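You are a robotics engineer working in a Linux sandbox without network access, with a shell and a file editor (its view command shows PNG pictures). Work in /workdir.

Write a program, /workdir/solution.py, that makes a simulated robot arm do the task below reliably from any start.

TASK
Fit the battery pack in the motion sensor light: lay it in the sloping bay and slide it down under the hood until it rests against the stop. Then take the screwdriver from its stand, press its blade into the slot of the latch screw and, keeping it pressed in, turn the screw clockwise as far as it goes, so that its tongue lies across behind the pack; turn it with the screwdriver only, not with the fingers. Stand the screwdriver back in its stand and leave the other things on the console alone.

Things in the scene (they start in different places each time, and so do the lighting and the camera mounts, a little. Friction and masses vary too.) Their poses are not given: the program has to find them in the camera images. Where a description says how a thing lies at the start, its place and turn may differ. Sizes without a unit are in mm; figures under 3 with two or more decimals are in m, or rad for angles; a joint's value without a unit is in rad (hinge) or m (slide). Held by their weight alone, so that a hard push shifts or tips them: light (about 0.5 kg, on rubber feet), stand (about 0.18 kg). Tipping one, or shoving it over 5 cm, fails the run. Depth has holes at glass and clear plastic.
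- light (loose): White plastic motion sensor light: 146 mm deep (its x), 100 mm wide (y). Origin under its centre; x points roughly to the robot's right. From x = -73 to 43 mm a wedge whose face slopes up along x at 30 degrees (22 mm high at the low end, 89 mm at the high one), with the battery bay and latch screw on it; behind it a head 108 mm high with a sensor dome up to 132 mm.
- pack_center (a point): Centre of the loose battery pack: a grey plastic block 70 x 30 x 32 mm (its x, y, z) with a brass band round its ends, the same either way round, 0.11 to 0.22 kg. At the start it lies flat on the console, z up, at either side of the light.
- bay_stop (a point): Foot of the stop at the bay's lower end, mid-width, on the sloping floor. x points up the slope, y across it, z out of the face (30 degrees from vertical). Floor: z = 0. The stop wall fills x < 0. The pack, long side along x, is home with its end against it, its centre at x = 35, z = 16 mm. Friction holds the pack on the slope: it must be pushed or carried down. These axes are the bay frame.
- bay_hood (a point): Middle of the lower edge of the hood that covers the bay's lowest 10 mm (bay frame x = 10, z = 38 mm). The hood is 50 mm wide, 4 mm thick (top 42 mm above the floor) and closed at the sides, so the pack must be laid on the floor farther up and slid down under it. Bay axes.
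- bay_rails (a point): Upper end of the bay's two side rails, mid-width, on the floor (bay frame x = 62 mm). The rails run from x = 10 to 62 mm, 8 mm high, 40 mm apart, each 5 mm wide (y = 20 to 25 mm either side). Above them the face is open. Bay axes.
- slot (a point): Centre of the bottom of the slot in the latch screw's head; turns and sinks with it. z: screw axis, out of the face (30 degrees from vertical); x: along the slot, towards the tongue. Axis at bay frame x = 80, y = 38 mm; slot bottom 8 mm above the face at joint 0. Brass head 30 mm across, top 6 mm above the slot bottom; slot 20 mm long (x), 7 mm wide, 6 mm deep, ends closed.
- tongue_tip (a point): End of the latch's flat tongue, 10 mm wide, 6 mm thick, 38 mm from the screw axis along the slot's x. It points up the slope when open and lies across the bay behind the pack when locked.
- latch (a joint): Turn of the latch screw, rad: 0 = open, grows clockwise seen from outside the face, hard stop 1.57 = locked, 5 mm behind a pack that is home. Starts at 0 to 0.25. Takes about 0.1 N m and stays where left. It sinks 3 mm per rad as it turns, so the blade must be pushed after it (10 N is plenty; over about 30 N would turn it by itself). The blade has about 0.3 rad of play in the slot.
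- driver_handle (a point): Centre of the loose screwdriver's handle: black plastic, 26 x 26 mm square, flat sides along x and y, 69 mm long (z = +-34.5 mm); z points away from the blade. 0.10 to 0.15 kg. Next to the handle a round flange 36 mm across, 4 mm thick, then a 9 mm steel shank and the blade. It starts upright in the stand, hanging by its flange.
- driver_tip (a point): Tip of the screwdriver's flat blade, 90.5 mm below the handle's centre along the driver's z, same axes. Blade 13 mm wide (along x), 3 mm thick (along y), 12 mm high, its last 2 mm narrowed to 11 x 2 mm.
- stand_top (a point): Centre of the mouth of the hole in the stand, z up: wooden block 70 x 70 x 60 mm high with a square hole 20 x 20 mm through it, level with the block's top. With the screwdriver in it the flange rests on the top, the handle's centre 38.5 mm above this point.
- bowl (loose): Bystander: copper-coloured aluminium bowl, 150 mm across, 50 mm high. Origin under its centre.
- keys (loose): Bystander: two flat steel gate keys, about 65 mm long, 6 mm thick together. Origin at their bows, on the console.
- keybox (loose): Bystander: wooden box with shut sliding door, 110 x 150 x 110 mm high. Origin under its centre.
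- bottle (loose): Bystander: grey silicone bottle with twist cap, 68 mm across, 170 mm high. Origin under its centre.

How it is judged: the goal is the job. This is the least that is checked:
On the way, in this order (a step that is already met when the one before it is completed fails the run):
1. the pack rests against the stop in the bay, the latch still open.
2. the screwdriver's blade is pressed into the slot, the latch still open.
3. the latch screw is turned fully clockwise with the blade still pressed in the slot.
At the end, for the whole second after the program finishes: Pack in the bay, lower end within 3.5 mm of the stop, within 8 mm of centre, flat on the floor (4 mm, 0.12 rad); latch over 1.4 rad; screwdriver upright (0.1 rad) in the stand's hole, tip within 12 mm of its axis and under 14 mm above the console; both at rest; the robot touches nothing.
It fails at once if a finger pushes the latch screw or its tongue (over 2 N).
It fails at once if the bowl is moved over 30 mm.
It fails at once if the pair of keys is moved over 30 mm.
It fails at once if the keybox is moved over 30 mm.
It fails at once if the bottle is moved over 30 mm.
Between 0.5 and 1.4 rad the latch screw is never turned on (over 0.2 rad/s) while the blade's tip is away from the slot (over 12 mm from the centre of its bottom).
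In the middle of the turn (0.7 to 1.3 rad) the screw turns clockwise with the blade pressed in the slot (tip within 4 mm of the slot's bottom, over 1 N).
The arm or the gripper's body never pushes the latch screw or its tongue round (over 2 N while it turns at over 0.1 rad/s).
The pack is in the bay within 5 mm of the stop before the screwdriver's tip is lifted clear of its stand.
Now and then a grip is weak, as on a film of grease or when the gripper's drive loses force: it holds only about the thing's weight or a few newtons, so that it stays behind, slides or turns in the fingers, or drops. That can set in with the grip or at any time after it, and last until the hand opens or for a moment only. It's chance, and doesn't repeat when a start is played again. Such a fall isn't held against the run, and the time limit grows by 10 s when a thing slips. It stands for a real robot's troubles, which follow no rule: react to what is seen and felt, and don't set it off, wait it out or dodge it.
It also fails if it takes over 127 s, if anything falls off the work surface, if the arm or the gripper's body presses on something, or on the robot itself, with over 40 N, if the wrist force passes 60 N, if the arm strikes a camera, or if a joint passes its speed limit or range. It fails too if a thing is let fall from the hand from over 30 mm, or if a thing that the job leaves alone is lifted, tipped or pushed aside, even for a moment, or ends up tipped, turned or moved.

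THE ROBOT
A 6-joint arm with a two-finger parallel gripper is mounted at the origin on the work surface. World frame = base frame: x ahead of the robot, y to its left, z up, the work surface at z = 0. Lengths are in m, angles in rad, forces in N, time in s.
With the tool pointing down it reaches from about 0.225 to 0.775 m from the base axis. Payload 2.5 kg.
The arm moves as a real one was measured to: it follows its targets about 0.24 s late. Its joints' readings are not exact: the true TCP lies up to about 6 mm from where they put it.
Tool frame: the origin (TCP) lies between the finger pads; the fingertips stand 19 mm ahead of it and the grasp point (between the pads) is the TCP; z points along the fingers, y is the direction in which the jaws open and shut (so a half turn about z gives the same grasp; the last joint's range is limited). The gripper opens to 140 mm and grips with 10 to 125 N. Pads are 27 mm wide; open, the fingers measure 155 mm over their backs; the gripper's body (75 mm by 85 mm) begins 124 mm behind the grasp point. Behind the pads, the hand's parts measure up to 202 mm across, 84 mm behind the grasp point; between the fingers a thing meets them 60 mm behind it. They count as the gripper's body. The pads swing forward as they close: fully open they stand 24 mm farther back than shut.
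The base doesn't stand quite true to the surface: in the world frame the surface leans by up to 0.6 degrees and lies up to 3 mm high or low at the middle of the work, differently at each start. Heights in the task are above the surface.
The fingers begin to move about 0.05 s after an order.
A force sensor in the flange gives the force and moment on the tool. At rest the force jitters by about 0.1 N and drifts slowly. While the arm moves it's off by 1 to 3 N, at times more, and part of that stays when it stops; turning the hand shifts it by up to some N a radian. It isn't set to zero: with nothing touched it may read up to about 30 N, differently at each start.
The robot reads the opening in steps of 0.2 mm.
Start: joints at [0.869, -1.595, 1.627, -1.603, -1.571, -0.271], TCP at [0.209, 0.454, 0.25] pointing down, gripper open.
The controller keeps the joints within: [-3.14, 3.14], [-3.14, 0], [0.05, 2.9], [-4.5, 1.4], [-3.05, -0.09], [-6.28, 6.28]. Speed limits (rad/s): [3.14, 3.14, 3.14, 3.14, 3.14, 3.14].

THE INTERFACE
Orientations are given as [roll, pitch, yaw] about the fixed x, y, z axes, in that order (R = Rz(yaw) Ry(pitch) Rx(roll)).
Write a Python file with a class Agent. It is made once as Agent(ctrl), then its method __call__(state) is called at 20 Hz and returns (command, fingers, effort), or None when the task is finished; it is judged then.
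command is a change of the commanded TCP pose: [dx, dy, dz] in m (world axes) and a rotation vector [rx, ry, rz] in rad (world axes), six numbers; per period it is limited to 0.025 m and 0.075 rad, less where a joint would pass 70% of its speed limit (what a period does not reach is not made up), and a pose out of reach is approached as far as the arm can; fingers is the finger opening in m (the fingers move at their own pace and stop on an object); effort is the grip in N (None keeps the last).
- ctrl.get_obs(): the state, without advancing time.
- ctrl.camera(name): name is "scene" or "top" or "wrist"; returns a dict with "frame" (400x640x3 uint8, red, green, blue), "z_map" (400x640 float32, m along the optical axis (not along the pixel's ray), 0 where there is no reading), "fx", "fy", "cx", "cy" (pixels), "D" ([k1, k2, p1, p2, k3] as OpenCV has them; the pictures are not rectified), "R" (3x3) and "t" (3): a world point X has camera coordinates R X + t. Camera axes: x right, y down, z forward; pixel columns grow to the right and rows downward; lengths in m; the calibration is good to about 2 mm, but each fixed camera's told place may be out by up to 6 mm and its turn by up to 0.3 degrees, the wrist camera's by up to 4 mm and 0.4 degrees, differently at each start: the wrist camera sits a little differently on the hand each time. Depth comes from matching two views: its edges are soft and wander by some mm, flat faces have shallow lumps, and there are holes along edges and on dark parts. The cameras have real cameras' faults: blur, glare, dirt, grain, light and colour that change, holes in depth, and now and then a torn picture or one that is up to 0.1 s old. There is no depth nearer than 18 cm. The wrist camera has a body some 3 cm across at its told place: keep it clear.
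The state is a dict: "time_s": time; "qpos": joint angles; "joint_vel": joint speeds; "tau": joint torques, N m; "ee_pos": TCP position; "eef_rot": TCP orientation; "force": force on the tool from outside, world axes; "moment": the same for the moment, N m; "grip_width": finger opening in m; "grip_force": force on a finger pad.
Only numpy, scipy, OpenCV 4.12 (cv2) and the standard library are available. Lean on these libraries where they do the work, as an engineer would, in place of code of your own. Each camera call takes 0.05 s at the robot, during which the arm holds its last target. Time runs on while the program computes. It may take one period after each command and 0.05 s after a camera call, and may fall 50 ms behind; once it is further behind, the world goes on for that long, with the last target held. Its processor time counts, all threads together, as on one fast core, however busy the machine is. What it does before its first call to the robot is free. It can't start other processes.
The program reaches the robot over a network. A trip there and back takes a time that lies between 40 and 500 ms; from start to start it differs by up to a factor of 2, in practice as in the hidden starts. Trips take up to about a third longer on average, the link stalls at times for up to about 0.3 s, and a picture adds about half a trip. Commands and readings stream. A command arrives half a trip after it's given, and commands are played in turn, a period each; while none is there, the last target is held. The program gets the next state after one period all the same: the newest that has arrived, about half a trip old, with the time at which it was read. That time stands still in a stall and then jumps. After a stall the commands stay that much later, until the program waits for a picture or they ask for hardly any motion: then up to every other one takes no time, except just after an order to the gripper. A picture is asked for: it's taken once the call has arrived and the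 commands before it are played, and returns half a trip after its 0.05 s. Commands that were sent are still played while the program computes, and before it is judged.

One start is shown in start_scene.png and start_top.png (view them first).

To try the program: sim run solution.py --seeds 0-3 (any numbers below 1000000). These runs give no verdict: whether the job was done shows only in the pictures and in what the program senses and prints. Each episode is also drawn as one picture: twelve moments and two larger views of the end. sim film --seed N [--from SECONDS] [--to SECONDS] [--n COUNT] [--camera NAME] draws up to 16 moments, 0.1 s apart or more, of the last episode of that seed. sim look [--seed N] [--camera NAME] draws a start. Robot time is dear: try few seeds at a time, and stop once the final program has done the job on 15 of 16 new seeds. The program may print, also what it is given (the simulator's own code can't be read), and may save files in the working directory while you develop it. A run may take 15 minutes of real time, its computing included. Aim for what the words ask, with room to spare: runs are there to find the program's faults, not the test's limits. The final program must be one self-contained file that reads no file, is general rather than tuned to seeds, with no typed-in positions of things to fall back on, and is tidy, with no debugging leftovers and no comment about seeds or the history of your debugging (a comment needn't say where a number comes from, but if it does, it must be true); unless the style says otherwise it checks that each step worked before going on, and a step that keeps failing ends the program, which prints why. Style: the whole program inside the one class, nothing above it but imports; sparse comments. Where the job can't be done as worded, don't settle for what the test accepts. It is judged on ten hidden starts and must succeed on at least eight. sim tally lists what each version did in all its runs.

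View /workdir/start_scene.png

View /workdir/start_top.png

```bash
cd /workdir; ls -la; sim --help; sim run --help; sim look --help; sim film --help; nproc; python3 -V
```

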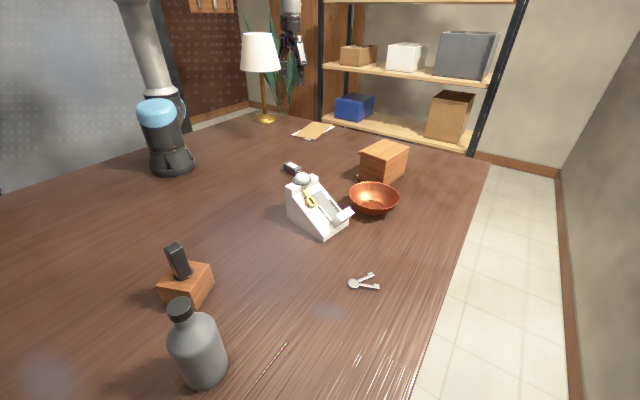

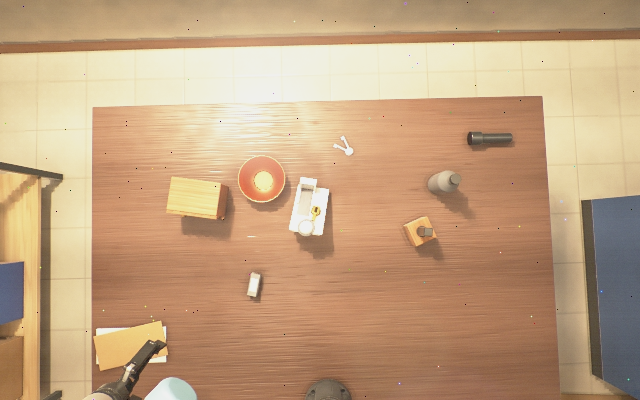

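```text
total 604
drwxr-xr-x  3 agent agent   4096 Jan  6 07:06 .
drwxr-xr-x 23 root  root    4096 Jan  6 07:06 ..
drwxr-xr-x  2 agent agent   4096 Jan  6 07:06 pics
-rw-r--r--  1 agent agent 281225 Jan  1  1970 start_scene.png
-rw-r--r--  1 agent agent 323315 Jan  1  1970 start_top.png
usage: sim [-h] {run,look,film,tally} ...

positional arguments:
  {run,look,film,tally}

options:
  -h, --help            show this help message and exit
usage: sim run [-h] [--seeds SEEDS] [--film] program

positional arguments:
  program

options:
  -h, --help     show this help message and exit
  --seeds SEEDS
  --film
usage: sim look [-h] [--seed SEED] [--camera CAMERA]

options:
  -h, --help       show this help message and exit
  --seed SEED
  --camera CAMERA
usage: sim film [-h] [--seed SEED] [--from START] [--to STOP] [--n N]
                [--camera CAMERA]

options:
  -h, --help       show this help message and exit
  --seed SEED
  --from START
  --to STOP
  --n N
  --camera CAMERA
4
Python 3.13.15
```

```bash
cd /workdir; mkdir -p data; cat > probe.py <<'E'
import numpy as np, pickle, time, os
class Agent:
    def __init__(s, ctrl):
        s.c=ctrl; s.n=0
    def __call__(s, st):
        d={'st':st}
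        for n in ('top','scene','wrist'):
            t=s.c.get_obs()['time_s']
            d[n]=s.c.camera(n)
            print(n,t,s.c.get_obs()['time_s'])
        k=len([f for f in os.listdir('/workdir/data') if f.startswith('p')])
        pickle.dump(d,open('/workdir/data/p%d_%d.pkl'%(k,os.getpid()),'wb'))
        print(st)
        for n in ('top','scene','wrist'):
            print(n,{k:v for k,v in d[n].items() if k not in('frame','z_map')})
        return None
E
time sim run probe.py --seeds 0-5; ls data pics; sim tally
```

```text
seed 0: ran (2.45 s)
  peaks (forces smoothed over 0.04 s; joint_speed as a share of its limit): {'wrist_N': 0.02, 'joint_speed': 0.0}
  printed:
    top 0.0 0.2667
    scene 0.2667 0.6667
    wrist 0.6667 1.025
    {'time_s': 0.0, 'qpos': array([ 0.868704, -1.5945  ,  1.6272  , -1.6035  , -1.5708  , -0.271308]), 'joint_vel': array([ 5.51899901e-04, -3.33524736e-04, -1.26273225e-03, -1.16209477e-03,
           -7.37385019e-04, -1.65859481e-05]), 'tau': array([-2.06902121e-02, -2.29317993e+01, -2.36803260e+01, -2.61932149e+00,
           -1.19154939e-03,  1.53735739e-03]), 'ee_pos': array([0.2087947 , 0.45432717, 0.25019886]), 'eef_rot': array([ 3.14158813e+00, -2.55445470e-06,  1.14001200e+00]), 'force': array([ 2.94527907,  4.81158119, -8.00522422]), 'moment': array([ 0.11380955, -0.16096991, -0.05431318]), 'grip_force': 0.0, 'grip_width': 0.140008}
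    top {'fx': 385.01666666666665, 'fy': 385.1333333333334, 'cx': 322.5444444444445, 'cy': 201.2722222222222, 'D': array([ 5.900e-03, -4.444e-02, -1.500e-04, -7.000e-05,  3.001e-02]), 'R': array([[-0.00735581, -0.99996722, -0.00338316],
           [-0.99793575,  0.00755663, -0.06377405],
           [ 0.06379753,  0.00290706, -0.99795863]]), 't': array([0.0099108 , 0.64202558, 1.18724099])}
    scene {'fx': 276.8148148148148, 'fy': 276.8148148148148, 'cx': 319.5, 'cy': 199.5, 'D': array([ 0.001 , -0.0002,  0.    ,  0.    ,  0.    ]), 'R': array([[ 0.85090282,  0.52531097,  0.00357466],
           [ 0.32006282, -0.51302038, -0.7964734 ],
           [-0.41656234,  0.67886558, -0.604663  ]]), 't': array([-0.5423814 , -0.12665031,  1.02075494])}
    wrist {'fx': 346.68, 'fy': 346.25, 'cx': 319.5, 'cy': 199.5, 'D': array([-0.19864,  0.02   ,  0.     ,  0.     ,  0.     ]), 'R': array([[ 9.09203859e-01, -4.16351182e-01, -1.89536169e-04],
           [-4.07113760e-01, -8.89126884e-01,  2.09073600e-01],
           [-8.72165622e-02, -1.90013361e-01, -9.77899889e-01]]), 't': array([-0.01056998,  0.46176515,  0.56477795])}
seed 1: ran (2.62 s)
  peaks (forces smoothed over 0.04 s; joint_speed as a share of its limit): {'wrist_N': 0.02, 'joint_speed': 0.0}
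  printed:
    top 0.0 0.3
    scene 0.3 0.725
    wrist 0.725 1.1917
    {'time_s': 0.0, 'qpos': array([ 0.868704, -1.5945  ,  1.6272  , -1.6035  , -1.5708  , -0.271296]), 'joint_vel': array([-0.00024347,  0.00033347, -0.00123685, -0.00010468,  0.00146192,
            0.00092759]), 'tau': array([-2.33081879e-01, -2.25107415e+01, -2.37058520e+01, -2.63764220e+00,
           -8.64473245e-04,  3.59280113e-03]), 'ee_pos': array([0.2087947 , 0.45432717, 0.25019886]), 'eef_rot': array([ 3.14158813e+00, -2.55450898e-06,  1.14000000e+00]), 'force': array([ 0.48189892, -5.19252096, -2.08059232]), 'moment': array([-0.04765812,  0.02422244, -0.06186155]), 'grip_force': 0.0, 'grip_width': 0.140008}
    top {'fx': 385.01666666666665, 'fy': 385.1333333333334, 'cx': 322.5444444444445, 'cy': 201.2722222222222, 'D': array([ 5.900e-03, -4.444e-02, -1.500e-04, -7.000e-05,  3.001e-02]), 'R': array([[-2.01657287e-02, -9.99795569e-01, -1.47074021e-03],
           [-9.97637909e-01,  2.02187815e-02, -6.56490886e-02],
           [ 6.56654044e-02,  1.43404483e-04, -9.97841688e-01]]), 't': array([0.03275685, 0.63762273, 1.20544032])}
    scene {'fx': 276.8148148148148, 'fy': 276.8148148148148, 'cx': 319.5, 'cy': 199.5, 'D': array([ 0.001 , -0.0002,  0.    ,  0.    ,  0.    ]), 'R': array([[ 8.59667489e-01,  5.10853945e-01,  2.34519541e-04],
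           [ 2.83993239e-01, -4.77523496e-01, -8.31456043e-01],
           [-4.24640611e-01,  7.14842331e-01, -5.55590491e-01]]), 't': array([-0.55200332, -0.10267972,  1.01313521])}
    wrist {'fx': 346.68, 'fy': 346.25, 'cx': 319.5, 'cy': 199.5, 'D': array([-0.19864,  0.02   ,  0.     ,  0.     ,  0.     ]), 'R': array([[ 9.09203880e-01, -4.16351136e-01, -1.89503768e-04],
           [-4.07113716e-01, -8.89126890e-01,  2.09073661e-01],
           [-8.72165491e-02, -1.90013434e-01, -9.77899877e-01]]), 't': array([-0.01057282,  0.46176532,  0.564776  ])}
seed 2: ran (2.41 s)
  peaks (forces smoothed over 0.04 s; joint_speed as a share of its limit): {'wrist_N': 0.02, 'joint_speed': 0.0}
  printed:
    top 0.0 0.25
    scene 0.25 0.6
    wrist 0.6 1.0
    {'time_s': 0.0, 'qpos': array([ 0.868704, -1.5945  ,  1.6272  , -1.6035  , -1.5708  , -0.271296]), 'joint_vel': array([-0.00029195, -0.00064621,  0.00037226,  0.00064189,  0.00048847,
           -0.00093302]), 'tau': array([ 3.04923963e-02, -2.30389053e+01, -2.36737170e+01, -2.61481243e+00,
            2.29235294e-04, -2.76188179e-03]), 'ee_pos': array([0.2087947 , 0.45432717, 0.25019886]), 'eef_rot': array([ 3.14158813e+00, -2.55450898e-06,  1.14000000e+00]), 'force': array([-0.22780346, -1.48084486, -7.0310069 ]), 'moment': array([ 0.06741797,  0.09151486, -0.02071548]), 'grip_force': 0.0, 'grip_width': 0.140008}
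    top {'fx': 385.01666666666665, 'fy': 385.1333333333334, 'cx': 322.5444444444445, 'cy': 201.2722222222222, 'D': array([ 5.900e-03, -4.444e-02, -1.500e-04, -7.000e-05,  3.001e-02]), 'R': array([[ 0.0145649 , -0.99971762,  0.01877603],
           [-0.99735516, -0.01586264, -0.07092998],
           [ 0.07120779, -0.01769328, -0.99730457]]), 't': array([-0.00427231,  0.64409111,  1.2064076 ])}
    scene {'fx': 276.8148148148148, 'fy': 276.8148148148148, 'cx': 319.5, 'cy': 199.5, 'D': array([ 0.001 , -0.0002,  0.    ,  0.    ,  0.    ]), 'R': array([[ 0.84411929,  0.53594641, -0.01496892],
           [ 0.31378639, -0.51646864, -0.79674227],
           [-0.43474214,  0.66784848, -0.60413383]]), 't': array([-0.54016641, -0.13916679,  1.02578935])}
    wrist {'fx': 346.68, 'fy': 346.25, 'cx': 319.5, 'cy': 199.5, 'D': array([-0.19864,  0.02   ,  0.     ,  0.     ,  0.     ]), 'R': array([[ 9.09203887e-01, -4.16351122e-01, -1.89445067e-04],
           [-4.07113728e-01, -8.89126923e-01,  2.09073496e-01],
           [-8.72164254e-02, -1.90013310e-01, -9.77899912e-01]]), 't': array([-0.01057797,  0.4617691 ,  0.56477558])}
seed 3: ran (2.49 s)
  peaks (forces smoothed over 0.04 s; joint_speed as a share of its limit): {'wrist_N': 0.02, 'joint_speed': 0.0}
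  printed:
    top 0.0 0.2833
    scene 0.2833 0.6917
    wrist 0.6917 1.0833
    {'time_s': 0.0, 'qpos': array([ 0.868704, -1.5945  ,  1.6272  , -1.6035  , -1.5708  , -0.271296]), 'joint_vel': array([-6.99998803e-04,  3.55199481e-04, -4.53282253e-04,  5.54835160e-04,
           -6.10430251e-04, -3.29397918e-05]), 'tau': array([ 2.64620006e-01, -2.31395026e+01, -2.36683082e+01, -2.60631192e+00,
            1.88878018e-02, -5.52528338e-04]), 'ee_pos': array([0.2087947 , 0.45432717, 0.25019886]), 'eef_rot': array([ 3.14158813e+00, -2.55450898e-06,  1.14000000e+00]), 'force': array([2.4551828 , 0.3952194 , 1.02051642]), 'moment': array([ 0.00751283, -0.03592614, -0.01079411]), 'grip_force': 0.0, 'grip_width': 0.140008}
    top {'fx': 385.01666666666665, 'fy': 385.1333333333334, 'cx': 322.5444444444445, 'cy': 201.2722222222222, 'D': array([ 5.900e-03, -4.444e-02, -1.500e-04, -7.000e-05,  3.001e-02]), 'R': array([[ 0.02352249, -0.9996536 , -0.01180601],
           [-0.99851734, -0.0229126 , -0.04937744],
           [ 0.04908983,  0.01294998, -0.99871041]]), 't': array([0.01712913, 0.62049918, 1.21818741])}
    scene {'fx': 276.8148148148148, 'fy': 276.8148148148148, 'cx': 319.5, 'cy': 199.5, 'D': array([ 0.001 , -0.0002,  0.    ,  0.    ,  0.    ]), 'R': array([[ 0.84534164,  0.53419875,  0.00540421],
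           [ 0.3267444 , -0.50899981, -0.79633993],
           [-0.42265305,  0.6749451 , -0.60482518]]), 't': array([-0.54105946, -0.15017723,  1.02741348])}
    wrist {'fx': 346.68, 'fy': 346.25, 'cx': 319.5, 'cy': 199.5, 'D': array([-0.19864,  0.02   ,  0.     ,  0.     ,  0.     ]), 'R': array([[ 9.09203884e-01, -4.16351127e-01, -1.89625630e-04],
           [-4.07113667e-01, -8.89126866e-01,  2.09073861e-01],
           [-8.72167389e-02, -1.90013567e-01, -9.77899834e-01]]), 't': array([-0.01057233,  0.46176571,  0.56477678])}
seed 4: ran (2.54 s)
  peaks (forces smoothed over 0.04 s; joint_speed as a share of its limit): {'wrist_N': 0.03, 'joint_speed': 0.0}
  printed:
    top 0.0 0.3
    scene 0.3 0.6917
    wrist 0.6917 1.1167
    {'time_s': 0.0, 'qpos': array([ 0.868704, -1.5945  ,  1.6272  , -1.6035  , -1.5708  , -0.271296]), 'joint_vel': array([-6.45196791e-05,  2.29786405e-04, -3.18331800e-04, -7.54670982e-04,
           -4.14631175e-04,  3.40725319e-04]), 'tau': array([-1.63333334e-01, -2.25453746e+01, -2.37065934e+01, -2.63555267e+00,
           -3.38548020e-03, -2.10973549e-03]), 'ee_pos': array([0.2087947 , 0.45432717, 0.25019886]), 'eef_rot': array([ 3.14158813e+00, -2.55450898e-06,  1.14000000e+00]), 'force': array([-6.56980152, -0.91798997, -1.775447  ]), 'moment': array([-0.00678647,  0.20153052, -0.07055055]), 'grip_force': 0.0, 'grip_width': 0.140008}
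    top {'fx': 385.01666666666665, 'fy': 385.1333333333334, 'cx': 322.5444444444445, 'cy': 201.2722222222222, 'D': array([ 5.900e-03, -4.444e-02, -1.500e-04, -7.000e-05,  3.001e-02]), 'R': array([[ 0.01196891, -0.99983826, -0.01342345],
           [-0.99734865, -0.01097328, -0.07193927],
           [ 0.07178033,  0.0142489 , -0.99731868]]), 't': array([0.01824629, 0.64433017, 1.20772799])}
    scene {'fx': 276.8148148148148, 'fy': 276.8148148148148, 'cx': 319.5, 'cy': 199.5, 'D': array([ 0.001 , -0.0002,  0.    ,  0.    ,  0.    ]), 'R': array([[ 0.83381882,  0.55179234, -0.01647365],
           [ 0.30693314, -0.48820037, -0.81697763],
           [-0.45884444,  0.67615502, -0.57643401]]), 't': array([-0.53044961, -0.09757125,  1.03303052])}
    wrist {'fx': 346.68, 'fy': 346.25, 'cx': 319.5, 'cy': 199.5, 'D': array([-0.19864,  0.02   ,  0.     ,  0.     ,  0.     ]), 'R': array([[ 9.09203828e-01, -4.16351250e-01, -1.89502307e-04],
           [-4.07113845e-01, -8.89126878e-01,  2.09073462e-01],
           [-8.72164888e-02, -1.90013243e-01, -9.77899919e-01]]), 't': array([-0.01057222,  0.46176452,  0.56477559])}
seed 5: ran (2.3 s)
  peaks (forces smoothed over 0.04 s; joint_speed as a share of its limit): {'wrist_N': 0.02, 'joint_speed': 0.0}
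  printed:
    top 0.0 0.2167
    scene 0.2167 0.575
    wrist 0.575 0.9083
    {'time_s': 0.0, 'qpos': array([ 0.868704, -1.5945  ,  1.6272  , -1.6035  , -1.5708  , -0.271308]), 'joint_vel': array([ 2.52774038e-04,  1.35449444e-03, -4.48470826e-04, -1.56229030e-03,
            2.59371513e-04, -1.93810546e-05]), 'tau': array([-2.78473829e-02, -2.30479889e+01, -2.36787517e+01, -2.61163159e+00,
           -9.06173637e-03,  1.80178555e-03]), 'ee_pos': array([0.2087947 , 0.45432717, 0.25019886]), 'eef_rot': array([ 3.14158813e+00, -2.55445470e-06,  1.14001200e+00]), 'force': array([ 0.74776907, -5.53084144, -1.20918734]), 'moment': array([-0.33553347, -0.0969573 ,  0.22925322]), 'grip_force': 0.0, 'grip_width': 0.140008}
    top {'fx': 385.01666666666665, 'fy': 385.1333333333334, 'cx': 322.5444444444445, 'cy': 201.2722222222222, 'D': array([ 5.900e-03, -4.444e-02, -1.500e-04, -7.000e-05,  3.001e-02]), 'R': array([[-0.01620389, -0.99982729,  0.00910042],
           [-0.99814254,  0.01564066, -0.05887985],
           [ 0.05872734, -0.0100376 , -0.99822359]]), 't': array([0.01803042, 0.62883001, 1.1997836 ])}
    scene {'fx': 276.8148148148148, 'fy': 276.8148148148148, 'cx': 319.5, 'cy': 199.5, 'D': array([ 0.001 , -0.0002,  0.    ,  0.    ,  0.    ]), 'R': array([[ 0.85864274,  0.51217397,  0.02026002],
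           [ 0.31103764, -0.48921268, -0.81481687],
           [-0.40741654,  0.70593822, -0.5793643 ]]), 't': array([-0.56248831, -0.12184663,  1.01299928])}
    wrist {'fx': 346.68, 'fy': 346.25, 'cx': 319.5, 'cy': 199.5, 'D': array([-0.19864,  0.02   ,  0.     ,  0.     ,  0.     ]), 'R': array([[ 9.09203973e-01, -4.16350934e-01, -1.89616386e-04],
           [-4.07113497e-01, -8.89126991e-01,  2.09073657e-01],
           [-8.72166052e-02, -1.90013404e-01, -9.77899877e-01]]), 't': array([-0.01057622,  0.46176891,  0.56477669])}
6 run
data:
p0_865.pkl
p1_866.pkl
p2_861.pkl
p3_860.pkl
p4_1467.pkl
p5_1465.pkl

pics:
version 1, probe.py: 6 runs, on seeds 0-5; peak wrist force 0 N, highest fall 0 mm, largest shift of a thing to be left alone 0 mm
The program as it stands hasn't run.

real	0m9.415s
user	0m0.028s
sys	0m0.000s
```

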